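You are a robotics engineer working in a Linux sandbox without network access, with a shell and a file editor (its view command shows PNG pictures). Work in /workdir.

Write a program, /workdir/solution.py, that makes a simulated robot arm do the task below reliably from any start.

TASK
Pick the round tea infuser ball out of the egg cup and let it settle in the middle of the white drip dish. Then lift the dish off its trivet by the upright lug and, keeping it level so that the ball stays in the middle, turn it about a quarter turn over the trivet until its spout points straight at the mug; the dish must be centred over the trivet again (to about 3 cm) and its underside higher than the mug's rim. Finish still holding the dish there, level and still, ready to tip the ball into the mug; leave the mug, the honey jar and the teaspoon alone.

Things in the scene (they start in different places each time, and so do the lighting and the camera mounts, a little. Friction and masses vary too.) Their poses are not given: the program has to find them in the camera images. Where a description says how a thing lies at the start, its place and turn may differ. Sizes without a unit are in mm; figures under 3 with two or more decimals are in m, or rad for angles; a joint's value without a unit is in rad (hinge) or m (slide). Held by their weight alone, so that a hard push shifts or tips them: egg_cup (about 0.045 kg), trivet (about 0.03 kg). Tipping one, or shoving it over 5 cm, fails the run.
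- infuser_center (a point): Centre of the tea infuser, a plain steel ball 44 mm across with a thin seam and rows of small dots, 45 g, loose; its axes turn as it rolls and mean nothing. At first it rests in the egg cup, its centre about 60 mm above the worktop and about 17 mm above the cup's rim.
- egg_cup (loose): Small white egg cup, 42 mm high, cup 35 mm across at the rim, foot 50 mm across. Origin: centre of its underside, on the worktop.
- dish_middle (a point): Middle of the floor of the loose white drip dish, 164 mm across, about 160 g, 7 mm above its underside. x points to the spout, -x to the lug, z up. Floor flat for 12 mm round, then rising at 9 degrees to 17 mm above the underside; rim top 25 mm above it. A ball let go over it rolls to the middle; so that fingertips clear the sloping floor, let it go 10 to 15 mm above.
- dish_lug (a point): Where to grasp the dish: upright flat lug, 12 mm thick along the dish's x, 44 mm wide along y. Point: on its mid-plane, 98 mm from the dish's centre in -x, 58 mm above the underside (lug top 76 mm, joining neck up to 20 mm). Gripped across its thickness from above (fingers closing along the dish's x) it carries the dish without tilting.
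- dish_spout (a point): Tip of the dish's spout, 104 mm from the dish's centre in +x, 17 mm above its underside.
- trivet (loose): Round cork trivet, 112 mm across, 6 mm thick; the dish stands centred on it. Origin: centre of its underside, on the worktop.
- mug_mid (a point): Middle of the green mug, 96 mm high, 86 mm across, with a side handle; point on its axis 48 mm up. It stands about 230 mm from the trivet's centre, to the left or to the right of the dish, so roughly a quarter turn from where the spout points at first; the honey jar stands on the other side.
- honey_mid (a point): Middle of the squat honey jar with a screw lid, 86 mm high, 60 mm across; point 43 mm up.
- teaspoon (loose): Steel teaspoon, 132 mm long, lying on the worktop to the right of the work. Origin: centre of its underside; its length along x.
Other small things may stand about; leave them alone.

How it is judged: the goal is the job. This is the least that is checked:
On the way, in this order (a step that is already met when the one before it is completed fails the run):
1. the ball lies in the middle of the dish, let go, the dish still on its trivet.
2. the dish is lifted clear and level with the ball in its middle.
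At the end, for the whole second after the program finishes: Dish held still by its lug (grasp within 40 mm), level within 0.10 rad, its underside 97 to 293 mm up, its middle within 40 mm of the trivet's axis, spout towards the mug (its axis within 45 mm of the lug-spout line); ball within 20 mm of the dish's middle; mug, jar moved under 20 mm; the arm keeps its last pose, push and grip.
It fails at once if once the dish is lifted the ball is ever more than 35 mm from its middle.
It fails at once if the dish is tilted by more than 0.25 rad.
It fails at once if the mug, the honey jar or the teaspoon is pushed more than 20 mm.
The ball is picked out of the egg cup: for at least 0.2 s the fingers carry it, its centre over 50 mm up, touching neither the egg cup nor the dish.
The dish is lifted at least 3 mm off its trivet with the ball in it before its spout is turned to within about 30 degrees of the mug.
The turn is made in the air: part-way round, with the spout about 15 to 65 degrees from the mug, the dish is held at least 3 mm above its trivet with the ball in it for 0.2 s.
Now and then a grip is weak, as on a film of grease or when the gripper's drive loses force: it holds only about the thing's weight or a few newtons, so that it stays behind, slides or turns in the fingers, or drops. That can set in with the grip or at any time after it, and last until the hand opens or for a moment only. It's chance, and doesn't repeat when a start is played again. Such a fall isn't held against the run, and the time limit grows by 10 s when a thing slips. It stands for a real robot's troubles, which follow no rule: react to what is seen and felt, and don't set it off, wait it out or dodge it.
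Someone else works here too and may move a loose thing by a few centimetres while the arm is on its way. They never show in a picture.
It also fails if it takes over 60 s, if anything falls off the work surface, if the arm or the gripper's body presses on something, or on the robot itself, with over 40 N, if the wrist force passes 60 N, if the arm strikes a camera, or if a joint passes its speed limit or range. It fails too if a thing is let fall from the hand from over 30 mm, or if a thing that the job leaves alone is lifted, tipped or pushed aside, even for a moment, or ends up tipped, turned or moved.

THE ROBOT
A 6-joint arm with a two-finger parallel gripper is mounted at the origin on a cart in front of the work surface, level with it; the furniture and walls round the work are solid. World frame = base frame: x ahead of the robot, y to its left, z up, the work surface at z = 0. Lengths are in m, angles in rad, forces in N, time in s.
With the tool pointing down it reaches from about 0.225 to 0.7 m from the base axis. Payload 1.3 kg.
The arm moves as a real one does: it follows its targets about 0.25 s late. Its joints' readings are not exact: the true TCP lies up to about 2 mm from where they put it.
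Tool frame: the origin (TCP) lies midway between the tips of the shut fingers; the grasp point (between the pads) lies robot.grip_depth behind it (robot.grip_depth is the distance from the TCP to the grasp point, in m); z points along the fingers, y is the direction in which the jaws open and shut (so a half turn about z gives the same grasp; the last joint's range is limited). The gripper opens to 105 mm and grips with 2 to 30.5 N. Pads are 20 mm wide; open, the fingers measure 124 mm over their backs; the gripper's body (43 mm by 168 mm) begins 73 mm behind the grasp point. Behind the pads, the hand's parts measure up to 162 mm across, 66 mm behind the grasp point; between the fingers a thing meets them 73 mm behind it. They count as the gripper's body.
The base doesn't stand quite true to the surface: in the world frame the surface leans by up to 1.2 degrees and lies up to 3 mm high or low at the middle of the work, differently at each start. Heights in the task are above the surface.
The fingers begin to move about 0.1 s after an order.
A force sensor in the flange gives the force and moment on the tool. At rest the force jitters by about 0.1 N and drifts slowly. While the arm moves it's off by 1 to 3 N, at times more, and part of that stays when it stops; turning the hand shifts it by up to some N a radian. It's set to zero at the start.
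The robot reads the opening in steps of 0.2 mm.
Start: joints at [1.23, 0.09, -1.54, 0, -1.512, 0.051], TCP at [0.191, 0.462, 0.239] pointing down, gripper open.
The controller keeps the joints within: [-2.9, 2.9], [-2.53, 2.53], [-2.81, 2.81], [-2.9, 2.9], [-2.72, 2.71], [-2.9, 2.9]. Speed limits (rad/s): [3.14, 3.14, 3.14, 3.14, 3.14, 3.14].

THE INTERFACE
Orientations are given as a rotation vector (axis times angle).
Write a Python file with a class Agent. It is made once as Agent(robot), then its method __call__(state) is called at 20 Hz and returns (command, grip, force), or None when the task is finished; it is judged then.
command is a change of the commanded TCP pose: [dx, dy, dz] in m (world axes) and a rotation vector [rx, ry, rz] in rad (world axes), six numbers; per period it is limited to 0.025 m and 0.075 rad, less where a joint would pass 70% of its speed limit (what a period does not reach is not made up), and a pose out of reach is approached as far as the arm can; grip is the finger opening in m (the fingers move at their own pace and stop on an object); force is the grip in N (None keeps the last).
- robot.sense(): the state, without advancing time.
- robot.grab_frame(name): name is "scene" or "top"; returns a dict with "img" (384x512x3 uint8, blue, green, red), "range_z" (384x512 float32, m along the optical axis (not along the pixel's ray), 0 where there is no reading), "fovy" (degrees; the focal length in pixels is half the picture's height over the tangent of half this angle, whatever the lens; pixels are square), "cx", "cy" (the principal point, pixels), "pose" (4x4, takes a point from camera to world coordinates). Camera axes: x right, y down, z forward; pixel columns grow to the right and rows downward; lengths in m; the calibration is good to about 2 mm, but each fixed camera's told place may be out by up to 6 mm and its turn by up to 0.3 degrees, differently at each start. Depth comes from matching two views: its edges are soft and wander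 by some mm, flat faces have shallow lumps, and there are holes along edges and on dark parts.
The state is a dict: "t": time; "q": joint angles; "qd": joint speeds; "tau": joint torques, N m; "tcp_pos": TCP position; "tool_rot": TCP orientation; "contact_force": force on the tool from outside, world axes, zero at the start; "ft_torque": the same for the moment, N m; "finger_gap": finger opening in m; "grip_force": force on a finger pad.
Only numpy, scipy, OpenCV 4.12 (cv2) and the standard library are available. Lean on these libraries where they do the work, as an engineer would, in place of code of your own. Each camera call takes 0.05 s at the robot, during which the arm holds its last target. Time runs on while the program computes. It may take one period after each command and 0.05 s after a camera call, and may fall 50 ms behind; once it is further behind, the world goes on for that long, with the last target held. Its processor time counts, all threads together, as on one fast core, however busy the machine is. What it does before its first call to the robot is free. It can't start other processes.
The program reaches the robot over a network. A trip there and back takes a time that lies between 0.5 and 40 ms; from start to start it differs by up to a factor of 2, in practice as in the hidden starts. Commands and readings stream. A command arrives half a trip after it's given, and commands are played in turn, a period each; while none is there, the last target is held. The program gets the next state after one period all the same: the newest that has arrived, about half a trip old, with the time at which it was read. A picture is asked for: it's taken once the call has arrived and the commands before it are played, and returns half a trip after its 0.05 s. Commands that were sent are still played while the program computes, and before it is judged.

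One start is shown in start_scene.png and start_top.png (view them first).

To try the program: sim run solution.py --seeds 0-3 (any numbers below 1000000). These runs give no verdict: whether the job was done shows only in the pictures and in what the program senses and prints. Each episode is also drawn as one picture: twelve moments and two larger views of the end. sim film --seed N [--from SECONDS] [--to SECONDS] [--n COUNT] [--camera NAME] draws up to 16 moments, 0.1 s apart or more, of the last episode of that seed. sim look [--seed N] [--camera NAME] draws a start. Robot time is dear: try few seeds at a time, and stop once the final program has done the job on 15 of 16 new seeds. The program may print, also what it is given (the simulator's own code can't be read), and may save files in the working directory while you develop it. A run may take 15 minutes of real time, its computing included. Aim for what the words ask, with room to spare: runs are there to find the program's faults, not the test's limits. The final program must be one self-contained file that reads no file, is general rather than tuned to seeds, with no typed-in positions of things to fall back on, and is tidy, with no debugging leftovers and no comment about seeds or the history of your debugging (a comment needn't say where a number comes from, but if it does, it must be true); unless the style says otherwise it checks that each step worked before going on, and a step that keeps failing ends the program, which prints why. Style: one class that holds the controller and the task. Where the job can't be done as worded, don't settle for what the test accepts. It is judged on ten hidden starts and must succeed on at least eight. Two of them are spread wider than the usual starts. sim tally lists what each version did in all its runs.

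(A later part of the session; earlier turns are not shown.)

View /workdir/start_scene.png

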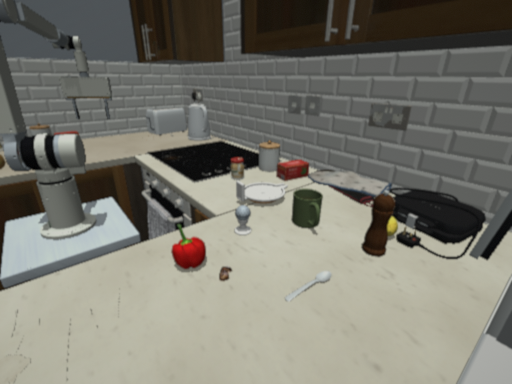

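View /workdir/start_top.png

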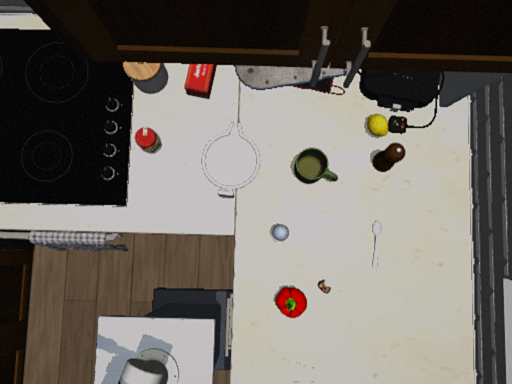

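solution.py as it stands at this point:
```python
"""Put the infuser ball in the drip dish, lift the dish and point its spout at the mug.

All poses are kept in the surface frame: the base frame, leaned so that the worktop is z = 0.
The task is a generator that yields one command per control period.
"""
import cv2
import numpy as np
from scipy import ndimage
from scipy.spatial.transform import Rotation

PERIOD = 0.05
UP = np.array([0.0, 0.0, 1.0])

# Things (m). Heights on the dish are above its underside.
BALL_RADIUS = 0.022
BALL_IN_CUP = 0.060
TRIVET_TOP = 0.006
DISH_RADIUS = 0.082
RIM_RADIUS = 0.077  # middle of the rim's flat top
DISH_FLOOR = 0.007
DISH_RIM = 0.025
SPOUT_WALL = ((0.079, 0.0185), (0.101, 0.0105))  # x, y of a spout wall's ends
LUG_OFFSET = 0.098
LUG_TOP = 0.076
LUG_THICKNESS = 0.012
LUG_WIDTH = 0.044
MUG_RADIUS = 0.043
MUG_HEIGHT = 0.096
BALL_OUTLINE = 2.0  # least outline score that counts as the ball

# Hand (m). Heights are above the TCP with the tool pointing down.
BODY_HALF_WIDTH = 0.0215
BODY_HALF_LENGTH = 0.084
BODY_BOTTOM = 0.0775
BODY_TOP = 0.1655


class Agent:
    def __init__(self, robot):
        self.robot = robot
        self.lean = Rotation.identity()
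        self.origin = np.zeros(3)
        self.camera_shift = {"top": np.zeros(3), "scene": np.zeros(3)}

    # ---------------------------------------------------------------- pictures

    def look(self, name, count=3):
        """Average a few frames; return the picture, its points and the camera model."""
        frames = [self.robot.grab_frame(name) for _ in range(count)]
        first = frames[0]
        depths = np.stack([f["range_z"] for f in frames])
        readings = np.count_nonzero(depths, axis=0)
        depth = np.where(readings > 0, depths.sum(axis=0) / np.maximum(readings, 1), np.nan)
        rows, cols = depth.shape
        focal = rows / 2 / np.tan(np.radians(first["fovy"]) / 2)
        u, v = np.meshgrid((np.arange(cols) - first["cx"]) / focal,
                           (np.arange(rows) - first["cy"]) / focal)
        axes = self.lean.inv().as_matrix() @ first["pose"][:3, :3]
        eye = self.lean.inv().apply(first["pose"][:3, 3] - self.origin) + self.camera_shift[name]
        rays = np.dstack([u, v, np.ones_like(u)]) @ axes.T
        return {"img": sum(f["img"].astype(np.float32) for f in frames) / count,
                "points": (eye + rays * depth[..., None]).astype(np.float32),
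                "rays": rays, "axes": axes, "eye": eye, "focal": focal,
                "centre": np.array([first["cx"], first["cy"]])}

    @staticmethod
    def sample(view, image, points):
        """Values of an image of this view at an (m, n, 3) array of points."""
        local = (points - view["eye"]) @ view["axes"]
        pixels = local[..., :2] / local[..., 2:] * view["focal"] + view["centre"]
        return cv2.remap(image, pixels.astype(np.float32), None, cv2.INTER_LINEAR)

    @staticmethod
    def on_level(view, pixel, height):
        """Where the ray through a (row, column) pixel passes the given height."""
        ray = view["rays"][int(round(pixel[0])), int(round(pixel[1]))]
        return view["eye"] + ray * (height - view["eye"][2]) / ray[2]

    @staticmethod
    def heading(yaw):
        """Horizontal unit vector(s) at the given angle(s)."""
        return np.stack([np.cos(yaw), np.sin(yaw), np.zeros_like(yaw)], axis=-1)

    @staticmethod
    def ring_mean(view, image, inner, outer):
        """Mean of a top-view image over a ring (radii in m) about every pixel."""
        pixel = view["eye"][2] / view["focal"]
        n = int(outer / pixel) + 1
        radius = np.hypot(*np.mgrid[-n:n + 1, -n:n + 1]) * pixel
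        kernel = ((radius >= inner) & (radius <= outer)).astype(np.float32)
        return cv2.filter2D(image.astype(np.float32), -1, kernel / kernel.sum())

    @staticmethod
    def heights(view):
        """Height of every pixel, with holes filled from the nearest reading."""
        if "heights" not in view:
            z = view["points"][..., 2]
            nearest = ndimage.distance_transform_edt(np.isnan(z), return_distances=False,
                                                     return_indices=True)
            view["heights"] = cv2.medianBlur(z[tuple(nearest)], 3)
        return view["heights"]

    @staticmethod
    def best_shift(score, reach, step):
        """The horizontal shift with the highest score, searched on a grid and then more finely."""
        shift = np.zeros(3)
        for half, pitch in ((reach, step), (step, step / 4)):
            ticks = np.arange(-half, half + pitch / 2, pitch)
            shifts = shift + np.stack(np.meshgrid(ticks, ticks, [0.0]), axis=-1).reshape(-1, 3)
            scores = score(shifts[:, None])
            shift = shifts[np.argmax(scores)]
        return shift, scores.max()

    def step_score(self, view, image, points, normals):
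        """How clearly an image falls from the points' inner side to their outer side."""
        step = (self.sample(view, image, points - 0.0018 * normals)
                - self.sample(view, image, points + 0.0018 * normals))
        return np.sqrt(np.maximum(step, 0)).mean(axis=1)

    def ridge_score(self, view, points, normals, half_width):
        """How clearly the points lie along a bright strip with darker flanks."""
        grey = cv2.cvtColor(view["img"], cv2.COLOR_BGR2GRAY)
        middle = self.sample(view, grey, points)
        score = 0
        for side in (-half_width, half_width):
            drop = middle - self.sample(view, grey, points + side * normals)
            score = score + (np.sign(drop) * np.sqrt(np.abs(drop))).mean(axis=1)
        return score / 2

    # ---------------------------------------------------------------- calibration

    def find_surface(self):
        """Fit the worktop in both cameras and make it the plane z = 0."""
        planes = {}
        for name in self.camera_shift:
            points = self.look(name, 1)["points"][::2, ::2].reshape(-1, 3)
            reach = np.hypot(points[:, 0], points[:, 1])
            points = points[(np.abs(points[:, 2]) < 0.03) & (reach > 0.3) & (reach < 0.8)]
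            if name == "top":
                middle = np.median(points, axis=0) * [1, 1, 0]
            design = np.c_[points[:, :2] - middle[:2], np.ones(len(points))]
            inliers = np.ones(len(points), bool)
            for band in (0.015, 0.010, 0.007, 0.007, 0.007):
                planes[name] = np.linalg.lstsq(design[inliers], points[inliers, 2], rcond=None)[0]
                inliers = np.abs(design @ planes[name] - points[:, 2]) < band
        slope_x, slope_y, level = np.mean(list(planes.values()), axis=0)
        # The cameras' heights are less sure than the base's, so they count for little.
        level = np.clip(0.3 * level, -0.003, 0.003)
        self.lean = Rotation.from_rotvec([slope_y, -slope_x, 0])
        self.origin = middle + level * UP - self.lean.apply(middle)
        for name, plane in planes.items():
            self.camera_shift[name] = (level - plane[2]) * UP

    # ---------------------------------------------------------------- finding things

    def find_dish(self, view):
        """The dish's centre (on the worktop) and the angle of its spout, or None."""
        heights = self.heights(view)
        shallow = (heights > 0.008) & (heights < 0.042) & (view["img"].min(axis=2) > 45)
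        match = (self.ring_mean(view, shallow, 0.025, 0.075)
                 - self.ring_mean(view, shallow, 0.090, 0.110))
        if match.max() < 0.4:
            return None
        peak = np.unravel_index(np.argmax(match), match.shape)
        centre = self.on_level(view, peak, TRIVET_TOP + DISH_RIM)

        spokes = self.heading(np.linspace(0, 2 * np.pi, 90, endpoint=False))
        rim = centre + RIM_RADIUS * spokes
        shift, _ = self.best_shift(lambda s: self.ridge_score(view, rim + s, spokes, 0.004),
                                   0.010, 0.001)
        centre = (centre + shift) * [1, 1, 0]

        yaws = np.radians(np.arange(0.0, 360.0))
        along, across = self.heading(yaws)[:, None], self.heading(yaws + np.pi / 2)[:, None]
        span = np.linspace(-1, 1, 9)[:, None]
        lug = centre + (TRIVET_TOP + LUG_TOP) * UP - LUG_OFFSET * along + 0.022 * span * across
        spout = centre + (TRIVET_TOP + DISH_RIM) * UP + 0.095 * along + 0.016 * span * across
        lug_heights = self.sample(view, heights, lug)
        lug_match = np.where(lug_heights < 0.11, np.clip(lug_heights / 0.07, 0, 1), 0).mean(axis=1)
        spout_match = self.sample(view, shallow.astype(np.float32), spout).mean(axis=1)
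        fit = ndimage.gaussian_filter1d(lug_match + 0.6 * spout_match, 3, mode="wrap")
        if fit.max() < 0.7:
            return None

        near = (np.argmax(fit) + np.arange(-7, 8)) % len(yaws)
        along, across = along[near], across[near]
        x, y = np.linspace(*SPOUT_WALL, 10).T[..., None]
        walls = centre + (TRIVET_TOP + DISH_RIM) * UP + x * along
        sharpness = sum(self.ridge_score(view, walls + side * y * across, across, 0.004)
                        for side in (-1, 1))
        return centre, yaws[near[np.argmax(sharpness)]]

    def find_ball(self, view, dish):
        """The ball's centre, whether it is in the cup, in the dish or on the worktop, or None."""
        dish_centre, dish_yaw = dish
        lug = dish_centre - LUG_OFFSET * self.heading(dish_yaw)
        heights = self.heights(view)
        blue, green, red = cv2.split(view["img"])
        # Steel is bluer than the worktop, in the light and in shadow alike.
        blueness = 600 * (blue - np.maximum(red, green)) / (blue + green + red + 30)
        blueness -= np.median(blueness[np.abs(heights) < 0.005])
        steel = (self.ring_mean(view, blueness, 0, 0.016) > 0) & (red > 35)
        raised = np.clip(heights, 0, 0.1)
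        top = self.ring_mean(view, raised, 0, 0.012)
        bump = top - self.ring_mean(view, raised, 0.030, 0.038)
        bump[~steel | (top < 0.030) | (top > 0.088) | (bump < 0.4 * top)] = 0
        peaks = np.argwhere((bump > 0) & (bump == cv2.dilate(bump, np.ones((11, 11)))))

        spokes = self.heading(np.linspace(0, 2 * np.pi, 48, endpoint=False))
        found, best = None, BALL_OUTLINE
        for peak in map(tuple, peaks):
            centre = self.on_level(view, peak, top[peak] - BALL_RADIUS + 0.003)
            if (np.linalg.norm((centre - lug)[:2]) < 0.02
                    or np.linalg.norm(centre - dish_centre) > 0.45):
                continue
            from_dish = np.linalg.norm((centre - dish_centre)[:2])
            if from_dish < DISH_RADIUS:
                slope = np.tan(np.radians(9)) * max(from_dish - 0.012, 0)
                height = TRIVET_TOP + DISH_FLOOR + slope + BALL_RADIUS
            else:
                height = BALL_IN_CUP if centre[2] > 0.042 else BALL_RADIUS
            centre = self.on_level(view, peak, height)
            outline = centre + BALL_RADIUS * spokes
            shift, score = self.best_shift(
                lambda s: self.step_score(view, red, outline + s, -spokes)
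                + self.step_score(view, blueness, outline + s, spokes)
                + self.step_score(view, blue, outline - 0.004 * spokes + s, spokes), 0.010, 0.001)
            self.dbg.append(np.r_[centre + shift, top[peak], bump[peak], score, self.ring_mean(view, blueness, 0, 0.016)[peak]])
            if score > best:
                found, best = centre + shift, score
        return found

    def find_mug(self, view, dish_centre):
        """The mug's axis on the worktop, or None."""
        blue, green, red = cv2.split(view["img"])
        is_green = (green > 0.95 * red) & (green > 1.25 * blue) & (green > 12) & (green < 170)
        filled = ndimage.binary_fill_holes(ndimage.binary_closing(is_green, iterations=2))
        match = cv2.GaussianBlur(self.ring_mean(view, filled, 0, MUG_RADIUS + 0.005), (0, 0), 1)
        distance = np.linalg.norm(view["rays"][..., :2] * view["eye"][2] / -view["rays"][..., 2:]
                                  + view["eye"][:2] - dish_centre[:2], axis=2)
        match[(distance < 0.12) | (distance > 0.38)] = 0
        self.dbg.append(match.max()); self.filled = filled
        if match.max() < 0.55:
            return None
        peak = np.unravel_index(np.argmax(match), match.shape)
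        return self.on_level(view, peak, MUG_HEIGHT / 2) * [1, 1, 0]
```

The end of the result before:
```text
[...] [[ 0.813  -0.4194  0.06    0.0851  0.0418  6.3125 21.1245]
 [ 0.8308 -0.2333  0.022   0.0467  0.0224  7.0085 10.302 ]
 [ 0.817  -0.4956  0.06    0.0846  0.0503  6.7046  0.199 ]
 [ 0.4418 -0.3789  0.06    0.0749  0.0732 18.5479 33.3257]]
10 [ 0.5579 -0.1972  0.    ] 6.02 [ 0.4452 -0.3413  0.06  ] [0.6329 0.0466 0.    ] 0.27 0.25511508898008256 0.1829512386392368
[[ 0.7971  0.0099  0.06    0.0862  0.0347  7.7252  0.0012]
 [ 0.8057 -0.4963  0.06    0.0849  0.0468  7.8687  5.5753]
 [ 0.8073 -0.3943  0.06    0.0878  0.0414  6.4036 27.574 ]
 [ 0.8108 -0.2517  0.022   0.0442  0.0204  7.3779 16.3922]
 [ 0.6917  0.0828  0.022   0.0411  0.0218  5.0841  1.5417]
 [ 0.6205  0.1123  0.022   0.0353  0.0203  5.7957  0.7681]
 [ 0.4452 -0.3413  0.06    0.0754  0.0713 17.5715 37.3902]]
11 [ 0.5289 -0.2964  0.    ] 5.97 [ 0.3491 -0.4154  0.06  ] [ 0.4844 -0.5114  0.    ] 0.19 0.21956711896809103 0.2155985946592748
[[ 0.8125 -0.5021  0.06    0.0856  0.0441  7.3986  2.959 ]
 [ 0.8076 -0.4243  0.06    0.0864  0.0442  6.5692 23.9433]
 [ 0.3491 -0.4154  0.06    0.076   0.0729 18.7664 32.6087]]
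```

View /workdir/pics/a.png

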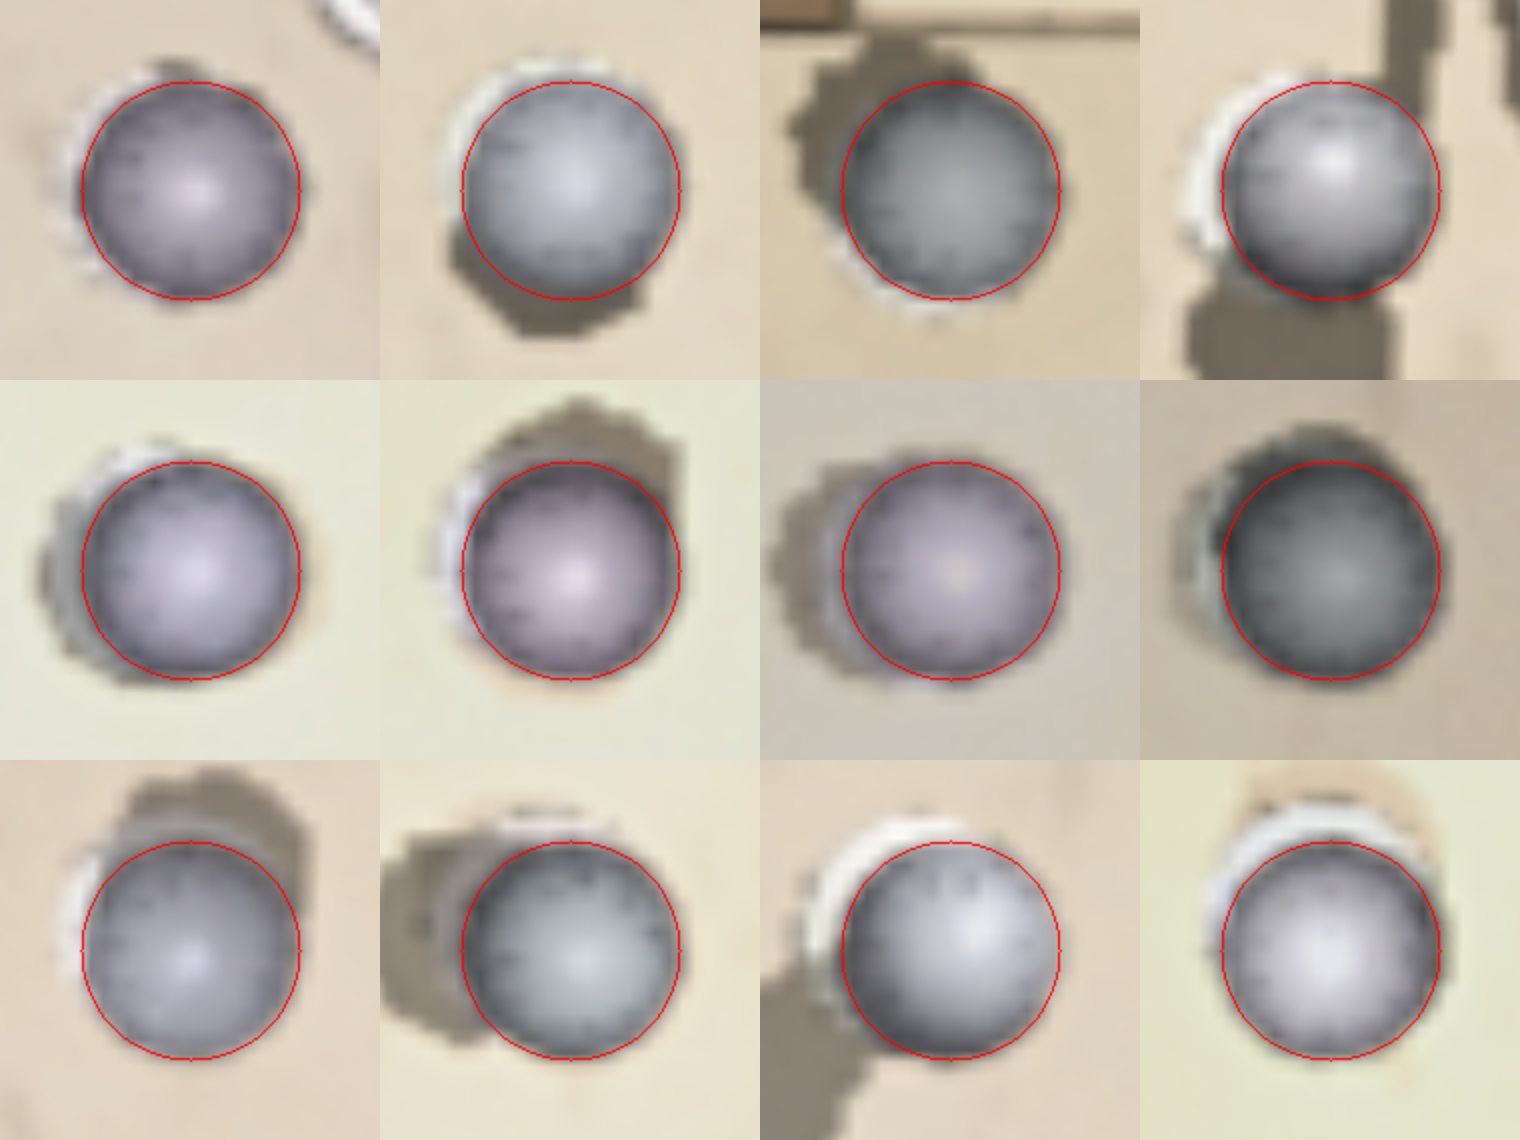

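```bash
cd /workdir; python3 - <<'E'
s=open('solution.py').read()
s=s.replace("            self.dbg.append(np.r_[centre + shift, top[peak], bump[peak], score, self.ring_mean(view, blueness, 0, 0.016)[peak]])\n","")
s=s.replace("        self.dbg.append(match.max()); self.filled = filled\n","")
s=s.replace("BALL_OUTLINE = 2.0 ","BALL_OUTLINE = 9.0 ")
s=s.replace('''            if (np.linalg.norm((centre - lug)[:2]) < 0.02
                    or np.linalg.norm(centre - dish_centre) > 0.45):
''','''            if np.linalg.norm((centre - lug)[:2]) < 0.02 or np.linalg.norm(centre[:2]) > REACH:
''')
s=s.replace("from scipy.spatial.transform","from scipy.spatial import cKDTree\nfrom scipy.spatial.transform")
a=s.index('# Hand (m)');b=s.index('    # ---------------------------------------------------------------- pictures')
s=s[:a]+'''# Hand and arm (m, rad). Heights are above the TCP with the tool pointing down.
FINGER_THICKNESS = 0.0095
PAD_HALF_WIDTH = 0.010
BODY_HALF_WIDTH = 0.0215
BODY_HALF_LENGTH = 0.084
BODY_BOTTOM = 0.0775
BODY_TOP = 0.1655
WRIST_OFFSET = 0.025  # the TCP lies this far to the right of the arm's plane
WRIST_RANGE = 2.8
REACH = 0.74

# The plan (m, rad, N).
TRAVEL_HEIGHT = 0.150
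HOVER_HEIGHT = 0.115
# From the lookout the arm hides none of the work, and the top camera sees both ends of the hand.
LOOKOUT = np.array([0.27, -0.14, TRAVEL_HEIGHT])
LOOKOUT_YAW = 1.6
BALL_OPENING = 0.070
BALL_FORCE = 15.0
RELEASE_HEIGHT = 0.010
LUG_OPENING = 0.040
LUG_FORCE = 30.0
LUG_GRIP_HEIGHT = 0.038  # fingertips above the dish's underside
SHOW_HEIGHT = 0.122  # the dish's underside at the end
BUMP_FORCE = 7.0
TRIES = 4


class Agent:
    def __init__(self, robot):
        self.robot = robot
        self.state = None
        self.lean = Rotation.identity()
        self.origin = np.zeros(3)
        self.camera_shift = {"top": np.zeros(3), "scene": np.zeros(3)}
        self.position = self.yaw = None  # where the hand is meant to be
        self.sent_position = self.sent_rotation = None  # the robot's target, in the base frame
        self.opening, self.force = 0.105, BALL_FORCE
        self.top = self.scene = None  # the pictures of the last survey
        self.dish = self.dish_yaw = self.ball = self.mug = self.trivet = None
        self.dish_lifted = False
        self.last_alarm = None
        self.steps = self.task()

    def __call__(self, state):
        self.state = state
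        try:
            return next(self.steps, None)
        except RuntimeError as error:
            print(f"Giving up at {state['t']:.1f} s: {error}")
            return None

    # ---------------------------------------------------------------- the task

    def task(self):
        self.find_surface()
        self.position, self.yaw = self.hand_pose()
        self.adopt_measured_pose()
        self.opening = BALL_OPENING
        yield from self.go(LOOKOUT, LOOKOUT_YAW)
        self.calibrate_on_hand()

        failures = {self.move_ball: 0, self.present_dish: 0}
        while True:
            yield from self.survey()
            step = self.present_dish if self.ball_in_middle() else self.move_ball
            trouble = yield from step()
            if trouble is None and step == self.present_dish:
                print(f"Done at {self.state['t']:.1f} s.")
                return
            if trouble is not None:
                print(f"{self.state['t']:.1f} s: {trouble}")
            failures[step] += 1
            if failures[step] > TRIES:
                raise RuntimeError(trouble or "the ball does not stay in the middle of the dish")
            yield from self.withdraw()

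    def survey(self):
        """Find the dish, the mug and the ball, waiting for a rolling ball to come to rest."""
        previous = None
        for _ in range(12):
            self.top = self.look("top")
            dish = self.find_dish(self.top)
            ball = mug = None
            if dish is not None:
                ball, mug = self.find_ball(self.top, dish), self.find_mug(self.top, dish[0])
            if ball is not None and mug is not None:
                (self.dish, self.dish_yaw), self.ball, self.mug = dish, ball, mug
                at_rest = previous is not None and np.linalg.norm(ball - previous) < 0.002
                if ball[2] == BALL_IN_CUP or at_rest or self.ball_in_middle():
                    self.scene = self.look("scene", 2)
                    if not self.dish_lifted:
                        self.trivet = self.dish
                    return
            previous = ball
            yield from self.hold(0.1)
        missing = "the dish" if dish is None else "the mug" if mug is None else "the ball at rest"
        raise RuntimeError(f"cannot find {missing}")

    def ball_in_middle(self):
        return np.linalg.norm((self.ball - self.dish)[:2]) < 0.016

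    def move_ball(self):
        """Pick the ball and let it go over the dish's middle. Returns what went wrong, if anything."""
        grasp = self.ball - self.robot.grip_depth * UP
        yaw = self.freest_yaw(grasp)
        self.opening, self.force = BALL_OPENING, BALL_FORCE
        yield from self.hover(grasp, yaw)
        if self.has_moved(self.ball, 0.03, self.ball[2] - 0.008):
            return "the ball has been moved"
        if not (yield from self.descend(grasp)):
            return "the hand met something on its way down to the ball"
        if not (yield from self.close_on(2 * BALL_RADIUS)):
            return "the fingers missed the ball"

        def ball_lost():
            return self.state["finger_gap"] < 2 * BALL_RADIUS - 0.005

        # The ball is carried low, so that it does not fall far if it slips.
        lug = self.lug_point()
        route = np.linspace(grasp, self.dish, 30)[:, :2]
        past_lug = np.linalg.norm(route - lug[:2], axis=1).min() < 0.075
        height = TRIVET_TOP + LUG_TOP + 0.022 if past_lug else 0.072
        over_start = np.r_[grasp[:2], height]
        for point in (over_start, self.dish + height * UP):
            if not (yield from self.move(point, speed=0.2, abort=ball_lost)):
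                return "the ball slipped from the fingers"
        yield from self.settle()
        if self.has_moved(lug, 0.03, 0.045):
            yield from self.move(np.r_[self.position[:2], HOVER_HEIGHT], speed=0.2)
            yield from self.go(np.r_[grasp[:2], HOVER_HEIGHT], speed=0.2)
            dish = self.find_dish(self.look("top"))
            if dish is not None:
                self.dish, self.dish_yaw = dish
            yield from self.go(self.dish + HOVER_HEIGHT * UP, speed=0.2)
        if ball_lost():
            return "the ball slipped from the fingers"

        height = TRIVET_TOP + DISH_FLOOR + RELEASE_HEIGHT + BALL_RADIUS - self.robot.grip_depth
        yield from self.descend(self.dish + height * UP)
        yield from self.open_to(2 * BALL_RADIUS + 0.020)
        return None

    def present_dish(self):
        """Lift the dish and turn its spout to the mug. Returns what went wrong, if anything."""
        lug = self.lug_point()
        grasp = lug + (TRIVET_TOP + LUG_GRIP_HEIGHT) * UP
        yaw = self.lug_yaw()
        self.opening, self.force = LUG_OPENING, LUG_FORCE
        yield from self.hover(grasp, yaw)
        if self.has_moved(lug, 0.03, 0.045):
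            return "the dish has been moved"
        if not (yield from self.descend(grasp)):
            return "the hand met something on its way down to the lug"
        if not (yield from self.close_on(LUG_THICKNESS)):
            return "the fingers missed the lug"

        self.dish_lifted = True
        trouble = yield from self.lift_and_turn()
        if trouble is not None:
            yield from self.set_down()
        return trouble

    def lift_and_turn(self):
        gap = self.state["finger_gap"]

        def slipping():
            return abs(self.state["finger_gap"] - gap) > 0.002

        unloaded = yield from self.dish_moment()
        yield from self.move(self.position + 0.012 * UP, speed=0.04, abort=slipping)
        yield from self.settle()
        load = (yield from self.dish_moment()) - unloaded
        if slipping() or load < 0.08:
            return "the dish did not come up with the hand"

        raised = np.r_[self.position[:2], SHOW_HEIGHT + LUG_GRIP_HEIGHT]
        if not (yield from self.move(raised, speed=0.12, abort=slipping)):
            return "the dish slipped while it was lifted"
        for _ in range(TRIES):
            if not (yield from self.turn_dish(slipping)):
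                return "the dish slipped while it was turned"
            yield from self.settle()
            view = self.look("top", 2)
            trouble = self.check_held_dish(view)
            yield from self.hold(PERIOD)
            if slipping() or trouble is not None:
                return trouble or "the dish slipped after the turn"
            mug = self.find_mug(view, self.trivet)
            if mug is None or np.linalg.norm(mug - self.mug) < 0.012:
                return None
            self.mug = mug
        return "the mug does not stay in place"

    def turn_dish(self, abort):
        """Turn the held dish about its own middle, which ends up over the trivet."""
        start, yaw, dish_yaw, turn = self.held_centre(), self.yaw, self.dish_yaw, self.turn_to_mug()
        end = np.r_[self.trivet[:2], start[2]]

        def path(share):
            self.dish_yaw = dish_yaw + share * turn
            centre = start + share * (end - start)
            return centre - LUG_OFFSET * self.heading(self.dish_yaw), yaw + share * turn

        duration = max(0.8, 1.5 * abs(turn), 25 * np.linalg.norm(end - start))
        return (yield from self.follow(path, duration, abort))

    def set_down(self):
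        """Lower what is still in the fingers until it rests."""
        if self.state["finger_gap"] > LUG_THICKNESS / 2:
            rest = np.r_[self.position[:2], TRIVET_TOP + LUG_GRIP_HEIGHT]
            yield from self.descend(rest, speed=0.2)

    def withdraw(self):
        """Let go, rise and return to the lookout."""
        if self.opening == 0:
            yield from self.open_to(max(self.state["finger_gap"] + 0.020, LUG_OPENING))
        yield from self.move(np.r_[self.position[:2], TRAVEL_HEIGHT], speed=0.25)
        yaw = (self.yaw + self.lug_yaw()) / 2
        yield from self.move(LOOKOUT, yaw)
        yield from self.hold(0.15)

    # ---------------------------------------------------------------- grasp geometry

    def lug_point(self):
        return self.dish - LUG_OFFSET * self.heading(self.dish_yaw)

    def held_centre(self):
        """The held dish's axis, at the height of the fingertips."""
        return self.position + LUG_OFFSET * self.heading(self.dish_yaw)

    def turn_to_mug(self):
        towards = self.mug - self.trivet
        return (np.arctan2(towards[1], towards[0]) - self.dish_yaw + np.pi) % (2 * np.pi) - np.pi

    @staticmethod
    def wrist_angle(position, yaw):
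        """The last joint's angle for a hand that points down."""
        radius = np.linalg.norm(position[:2])
        return np.arctan2(position[1], position[0]) + np.arcsin(WRIST_OFFSET / radius) - yaw

    def lug_yaw(self):
        """The hand's yaw on the lug that keeps the last joint farthest from its limits."""
        turn = self.turn_to_mug()
        last = self.trivet - LUG_OFFSET * self.heading(self.dish_yaw + turn)
        yaws = self.dish_yaw + np.pi / 2 + np.pi * np.arange(-4, 3)
        worst = np.maximum(np.abs(self.wrist_angle(self.lug_point(), yaws)),
                           np.abs(self.wrist_angle(last, yaws + turn)))
        return yaws[np.argmin(worst)]

    def freest_yaw(self, grasp):
        """The yaw near the present one at which the open hand stays clear of the ball's neighbours."""
        points = self.top["points"].reshape(-1, 3) - grasp
        distance = np.hypot(points[:, 0], points[:, 1])
        near = (distance > BALL_RADIUS + 0.012) & (distance < 0.14) & (points[:, 2] < 0.2)
        points = points[near & (points[:, 2] > max(-0.008, 0.012 - grasp[2]))]
        tall = points[:, 2] > BODY_BOTTOM - 0.015
        half_width = np.where(tall, BODY_HALF_WIDTH, PAD_HALF_WIDTH)
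        half_length = np.where(tall, BODY_HALF_LENGTH, BALL_OPENING / 2 + FINGER_THICKNESS)

        def merit(yaw):
            gaps = np.maximum(np.abs(points @ self.heading(yaw)) - half_width,
                              np.abs(points @ self.heading(yaw + np.pi / 2)) - half_length)
            return gaps.min(initial=0.025) - 0.004 * abs(yaw - self.yaw)

        yaws = self.yaw + np.radians(np.arange(-180, 181, 10))
        return max(yaws[np.abs(self.wrist_angle(grasp, yaws)) < WRIST_RANGE - 0.2], key=merit)

    # ---------------------------------------------------------------- motion

    def hand_pose(self):
        """The measured TCP position and yaw."""
        x_axis = (self.lean.inv() * Rotation.from_rotvec(self.state["tool_rot"])).apply([1, 0, 0])
        position = self.lean.inv().apply(self.state["tcp_pos"] - self.origin)
        return position, np.arctan2(x_axis[1], x_axis[0])

    def adopt_measured_pose(self):
        """Count further commands from where the resting arm is, which takes out any offset."""
        self.sent_position = np.array(self.state["tcp_pos"])
        self.sent_rotation = Rotation.from_rotvec(self.state["tool_rot"])

    def command(self):
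        """One period's step towards the intended pose."""
        shift = self.lean.apply(self.position) + self.origin - self.sent_position
        rotation = self.lean * Rotation.from_euler("xz", [np.pi, self.yaw])
        turn = (rotation * self.sent_rotation.inv()).as_rotvec()
        shift *= 0.024 / max(np.linalg.norm(shift), 0.024)
        turn *= 0.072 / max(np.linalg.norm(turn), 0.072)
        self.sent_position = self.sent_position + shift
        self.sent_rotation = Rotation.from_rotvec(turn) * self.sent_rotation
        return np.r_[shift, turn], self.opening, self.force

    def hold(self, duration):
        for _ in range(round(duration / PERIOD)):
            yield self.command()

    def follow(self, path, duration, abort=None):
        """Run smoothly along path(0..1); False if abort() stopped it."""
        count = int(np.ceil(duration / PERIOD))
        for step in range(1, count + 1):
            if abort is not None and abort():
                return False
            self.position, self.yaw = path((1 - np.cos(np.pi * step / count)) / 2)
            yield self.command()
        return True

    def move(self, position, yaw=None, speed=0.45, abort=None):
        """A straight move with the given top speed; False if abort() stopped it."""
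        start, start_yaw = self.position, self.yaw
        shift, turn = position - start, 0.0 if yaw is None else yaw - start_yaw
        duration = max(0.4, np.pi / 2 * max(np.linalg.norm(shift) / speed, abs(turn) / 1.3))
        return (yield from self.follow(lambda s: (start + s * shift, start_yaw + s * turn),
                                       duration, abort))

    def settle(self):
        """Wait until the arm has caught up with its target."""
        yield from self.hold(0.3)
        for _ in range(20):
            if np.abs(self.state["qd"]).max() < 0.012:
                return
            yield self.command()

    def go(self, position, yaw=None, speed=0.45):
        """Move through free space and check that the hand has arrived."""
        yield from self.move(position, yaw, speed)
        for _ in range(TRIES):
            yield from self.settle()
            self.adopt_measured_pose()
            reached, reached_yaw = self.hand_pose()
            yaw_error = (reached_yaw - self.yaw + np.pi) % (2 * np.pi) - np.pi
            if np.linalg.norm(reached - position) < 0.004 and abs(yaw_error) < 0.03:
                return
            yaw, self.position, self.yaw = self.yaw, reached, self.yaw + yaw_error
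            yield from self.move(position, yaw, speed)
        raise RuntimeError(f"the arm cannot reach {np.round(position, 3)}")

    def hover(self, point, yaw):
        yield from self.move(np.r_[point[:2], TRAVEL_HEIGHT], yaw)
        yield from self.go(np.r_[point[:2], HOVER_HEIGHT], speed=0.2)

    def descend(self, position, speed=0.12):
        """Move down; stop and return False if the hand is pushed back."""
        before = self.state["contact_force"][2]

        def bumped():
            return self.state["contact_force"][2] - before > BUMP_FORCE

        if (yield from self.move(position, speed=speed, abort=bumped)):
            if (yield from self.follow(lambda s: (position, self.yaw), 0.35, bumped)):
                return True
        self.position = np.r_[position[:2], self.hand_pose()[0][2] + 0.002]
        yield from self.settle()
        return False

    def close_on(self, width):
        """Close gently; True if the fingers stop at the expected width."""
        while self.opening > width - 0.004:
            self.opening -= 0.004
            yield self.command()
        self.opening = 0
        for _ in range(12):
            gap = self.state["finger_gap"]
            yield self.command()
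            if abs(self.state["finger_gap"] - gap) < 0.0003 and self.state["grip_force"] > 0.8 * self.force:
                break
        return abs(self.state["finger_gap"] - width) < 0.004

    def open_to(self, opening):
        self.opening = opening
        for _ in range(20):
            yield self.command()
            if self.state["finger_gap"] > opening - 0.004:
                return
        raise RuntimeError("the fingers do not open")

    def dish_moment(self):
        """The moment on the tool in the sense in which the dish hangs on it, briefly averaged."""
        readings = []
        for _ in range(3):
            yield self.command()
            readings.append(self.state["ft_torque"] @ self.heading(self.dish_yaw + np.pi / 2))
        return np.mean(readings)

'''+s[b:]
s=s.replace('''    # ---------------------------------------------------------------- finding things
''','''    def calibrate_on_hand(self):
        """Shift the top camera so that it sees the gripper's body where the arm says it is."""
        edges = []
        for end in (-1, 1):
            edges += [(x, end * BODY_HALF_LENGTH, 0, end) for x in np.linspace(-0.018, 0.018, 16)]
            edges += [(side * BODY_HALF_WIDTH, end * y, side, 0)
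                      for side in (-1, 1) for y in np.linspace(0.05, 0.08, 8)]
        position, yaw = self.hand_pose()
        axes = self.heading(yaw + np.array([0, np.pi / 2]))
        outline = position + BODY_TOP * UP + np.array(edges)[:, :2] @ axes
        normals = np.array(edges)[:, 2:] @ axes
        view = self.look("top", 2)
        blue = cv2.split(view["img"])[0]
        shift, score = self.best_shift(lambda s: self.step_score(view, blue, outline + s, normals),
                                       0.018, 0.001)
        if score < 3:
            raise RuntimeError("the top camera does not see the hand")
        self.camera_shift["top"] = self.camera_shift["top"] - shift

    # ---------------------------------------------------------------- checks

    def has_moved(self, place, radius, lowest):
        """Whether the scene camera misses the part of a thing that it saw there in the survey.

        The hand hides the place from the top camera. An alarm is not repeated once a new survey
        has found the thing in the same place.
        """
        if self.last_alarm is not None and np.linalg.norm(place - self.last_alarm) < 0.005:
            return False

        def points_near(view, within, above):
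            points = view["points"].reshape(-1, 3)
            points = points[(points[:, 2] > above) & (points[:, 2] < 0.09)]
            return points[np.linalg.norm(points[:, :2] - place[:2], axis=1) < within]

        before = points_near(self.scene, radius, lowest)
        if len(before) < 15:
            return False
        now = points_near(self.look("scene", 2), radius + 0.01, lowest - 0.01)
        kept = np.mean(cKDTree(now).query(before)[0] < 0.007) if len(now) else 0
        if kept < 0.7:
            self.last_alarm = place
        return kept < 0.7

    def check_held_dish(self, view):
        return None

    # ---------------------------------------------------------------- finding things
''')
open('solution.py','w').write(s)
E
cat > mk.py <<'E'
# builds dev.py = solution.py + logging (+ optional patch)
import sys
s=open('solution.py').read()
s=s.replace('class Agent:','class Base:')
s=s.replace("        if score < 3:\n","        print('cal',shift*1e3,score)\n        if score < 3:\n")
s=s.replace("        if kept < 0.7:\n","        print('  kept',len(before),round(kept,2))\n        if kept < 0.7:\n")
s=s.replace("            if score > best:\n","            if score>6: print('  cand',centre+shift,round(float(score),1))\n            if score > best:\n")
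s=s.replace("        if slipping() or load <","        print('  load',round(load,3),gap)\n        if slipping() or load <")
s+='''
import pickle,os,time
np.set_printoptions(precision=3,suppress=True,linewidth=150)
class Rec:
    def __init__(s,r,a): s.r=r;s.a=a;s.grip_depth=r.grip_depth
    def grab_frame(s,n):
        f=s.r.grab_frame(n);s.a.frames.append((s.a.state['t'],n,f));return f
class Agent(Base):
    def __init__(s,r):
        s.frames=[];s.log=[];s.notes=[];super().__init__(Rec(r,s))
    def survey(s):
        yield from super().survey()
        print(f"{s.state['t']:.1f} survey dish",s.dish[:2],round(s.dish_yaw,2),'ball',s.ball,'mug',s.mug[:2])
    def check_held_dish(s,*a):
        s.notes.append(dict(n=len(s.frames),position=s.position,yaw=s.yaw,dish_yaw=s.dish_yaw,trivet=s.trivet,mug=s.mug))
        return super().check_held_dish(*a)
    def __call__(s,st):
        o=super().__call__(st)
        s.log.append(dict(st,pos=s.position,yaw=s.yaw,opening=s.opening,dish_yaw=s.dish_yaw))
        if o is None:
            nm='data/r_%d.pkl'%(time.time_ns()//1000%10**11);print(nm)
            pickle.dump(dict(log=s.log,frames=s.frames,notes=s.notes,lean=s.lean.as_rotvec(),origin=s.origin,shift=s.camera_shift),open(nm,'wb'))
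        return o
'''
if len(sys.argv)>1: s+=open(sys.argv[1]).read()
open('dev.py','w').write(s)
E
python3 mk.py; sim run dev.py --seeds 0-2
```

```text
seed 0: ran (23.85 s, 0.28 s of it while the program computed)
  peaks (forces smoothed over 0.04 s; joint_speed as a share of its limit): {'wrist_N': 2.46, 'joint_speed': 0.59}
  printed:
    cal [5.   0.25 0.  ] 8.889566
      cand [ 0.409 -0.304  0.06 ] 15.8
      cand [ 0.345 -0.121  0.06 ] 7.8
      cand [ 0.343 -0.099  0.06 ] 7.4
      cand [ 0.298 -0.011  0.06 ] 8.8
      cand [0.258 0.006 0.06 ] 8.0
      cand [0.172 0.01  0.06 ] 10.9
      cand [ 0.409 -0.304  0.06 ] 15.9
      cand [ 0.342 -0.124  0.06 ] 8.0
      cand [ 0.343 -0.101  0.06 ] 7.4
      cand [ 0.298 -0.011  0.06 ] 9.2
      cand [0.258 0.006 0.06 ] 8.1
      cand [0.144 0.037 0.06 ] 6.9
    3.2 survey dish [ 0.56  -0.204] 6.0 ball [ 0.409 -0.304  0.06 ] mug [ 0.513 -0.427]
      kept 130 0.97
      kept 40 0.95
      cand [ 0.558 -0.203  0.035] 16.2
      cand [ 0.358 -0.117  0.06 ] 6.7
      cand [ 0.359 -0.137  0.06 ] 7.2
      cand [ 0.357 -0.14   0.06 ] 7.0
      cand [ 0.311 -0.012  0.06 ] 8.1
      cand [ 0.287 -0.001  0.06 ] 7.6
      cand [0.267 0.003 0.06 ] 7.8
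      cand [ 0.215 -0.018  0.06 ] 6.3
      cand [ 0.178 -0.073  0.06 ] 6.5
    13.1 survey dish [ 0.56  -0.204] 6.0 ball [ 0.558 -0.203  0.035] mug [ 0.51  -0.427]
      kept 41 0.95
      load 0.292 0.01178
    Done at 22.6 s.
    data/r_15114091222.pkl
seed 1: ran (25.48 s, 0.36 s of it while the program computed)
  peaks (forces smoothed over 0.04 s; joint_speed as a share of its limit): {'wrist_N': 2.12, 'joint_speed': 0.57}
  printed:
    cal [-2.75  5.75  0.  ] 8.5884905
      cand [ 0.398 -0.24   0.06 ] 17.2
      cand [ 0.343 -0.119  0.06 ] 7.7
      cand [ 0.34  -0.123  0.06 ] 7.4
      cand [ 0.341 -0.097  0.06 ] 7.5
      cand [ 0.293 -0.005  0.06 ] 8.6
      cand [0.275 0.003 0.06 ] 7.6
      cand [0.249 0.009 0.06 ] 7.9
      cand [ 0.191 -0.017  0.06 ] 7.7
      cand [0.165 0.014 0.06 ] 9.5
      cand [ 0.154 -0.016  0.06 ] 6.1
      cand [ 0.398 -0.24   0.06 ] 17.2
      cand [ 0.34  -0.123  0.06 ] 7.3
      cand [ 0.341 -0.097  0.06 ] 7.0
      cand [0.28  0.001 0.06 ] 7.6
      cand [0.249 0.009 0.06 ] 8.0
      cand [ 0.199 -0.017  0.06 ] 7.0
      cand [0.164 0.011 0.06 ] 10.5
      cand [ 0.154 -0.016  0.06 ] 6.3
      cand [0.14 0.04 0.06] 6.9
    3.3 survey dish [ 0.563 -0.286] 0.21 ball [ 0.398 -0.24   0.06 ] mug [ 0.534 -0.032]
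      kept 109 0.94
      kept 130 0.98
      cand [ 0.561 -0.286  0.035] 16.7
      cand [ 0.389 -0.242  0.022] 10.2
      cand [0.275 0.004 0.06 ] 7.8
      cand [0.255 0.009 0.06 ] 7.3
      cand [ 0.215 -0.018  0.06 ] 7.6
      cand [ 0.197 -0.018  0.06 ] 7.7
      cand [0.173 0.008 0.06 ] 6.6
      cand [0.169 0.009 0.06 ] 9.1
      cand [ 0.16  -0.013  0.06 ] 7.4
      cand [ 0.16  -0.016  0.06 ] 6.6
      cand [0.141 0.037 0.06 ] 7.0
    13.8 survey dish [ 0.563 -0.286] 0.21 ball [ 0.561 -0.286  0.035] mug [ 0.537 -0.029]
      kept 128 0.98
      load 0.111 0.01178
    Done at 24.2 s.
    data/r_15113060134.pkl
seed 2: ran (23.92 s, 0.54 s of it while the program computed)
  peaks (forces smoothed over 0.04 s; joint_speed as a share of its limit): {'wrist_N': 1.86, 'joint_speed': 0.59}
  printed:
    cal [5.5  0.75 0.  ] 7.6145773
      cand [ 0.448 -0.266  0.06 ] 17.1
      cand [ 0.347 -0.118  0.06 ] 9.0
      cand [ 0.343 -0.097  0.06 ] 7.4
      cand [ 0.3   -0.005  0.06 ] 10.0
      cand [0.258 0.01  0.06 ] 8.2
      cand [ 0.201 -0.016  0.06 ] 8.6
      cand [ 0.205 -0.003  0.06 ] 7.6
      cand [ 0.197 -0.016  0.06 ] 7.1
      cand [ 0.166 -0.011  0.06 ] 6.3
      cand [0.148 0.04  0.06 ] 7.6
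      cand [0.024 0.121 0.06 ] 7.5
      cand [ 0.448 -0.266  0.06 ] 17.1
      cand [ 0.343 -0.098  0.06 ] 7.5
      cand [ 0.344 -0.122  0.06 ] 6.9
      cand [ 0.299 -0.005  0.06 ] 9.8
      cand [0.26  0.011 0.06 ] 8.2
      cand [ 0.202 -0.016  0.06 ] 8.5
      cand [ 0.207 -0.004  0.06 ] 8.0
      cand [ 0.168 -0.009  0.06 ] 7.0
      cand [0.141 0.07  0.06 ] 7.0
      cand [0.026 0.119 0.06 ] 6.6
    3.5 survey dish [ 0.569 -0.207] 6.14 ball [ 0.448 -0.266  0.06 ] mug [ 0.563 -0.421]
      kept 121 0.98
      kept 50 0.88
      cand [ 0.568 -0.208  0.035] 16.1
      cand [ 0.437 -0.266  0.022] 9.9
      cand [ 0.36  -0.129  0.06 ] 7.5
      cand [ 0.35  -0.133  0.06 ] 6.1
      cand [ 0.311 -0.006  0.06 ] 8.3
      cand [0.271 0.008 0.06 ] 7.8
      cand [0.026 0.121 0.06 ] 8.9
    13.2 survey dish [ 0.569 -0.207] 6.14 ball [ 0.568 -0.208  0.035] mug [ 0.563 -0.421]
      kept 64 0.86
      load 0.087 0.01178
    Done at 22.6 s.
    data/r_15116195926.pkl
seed 0 drawn, picture: /workdir/pics/film_16_0.png
seed 1 drawn, picture: /workdir/pics/film_16_1.png
seed 2 drawn, picture: /workdir/pics/film_16_2.png
3 run
```

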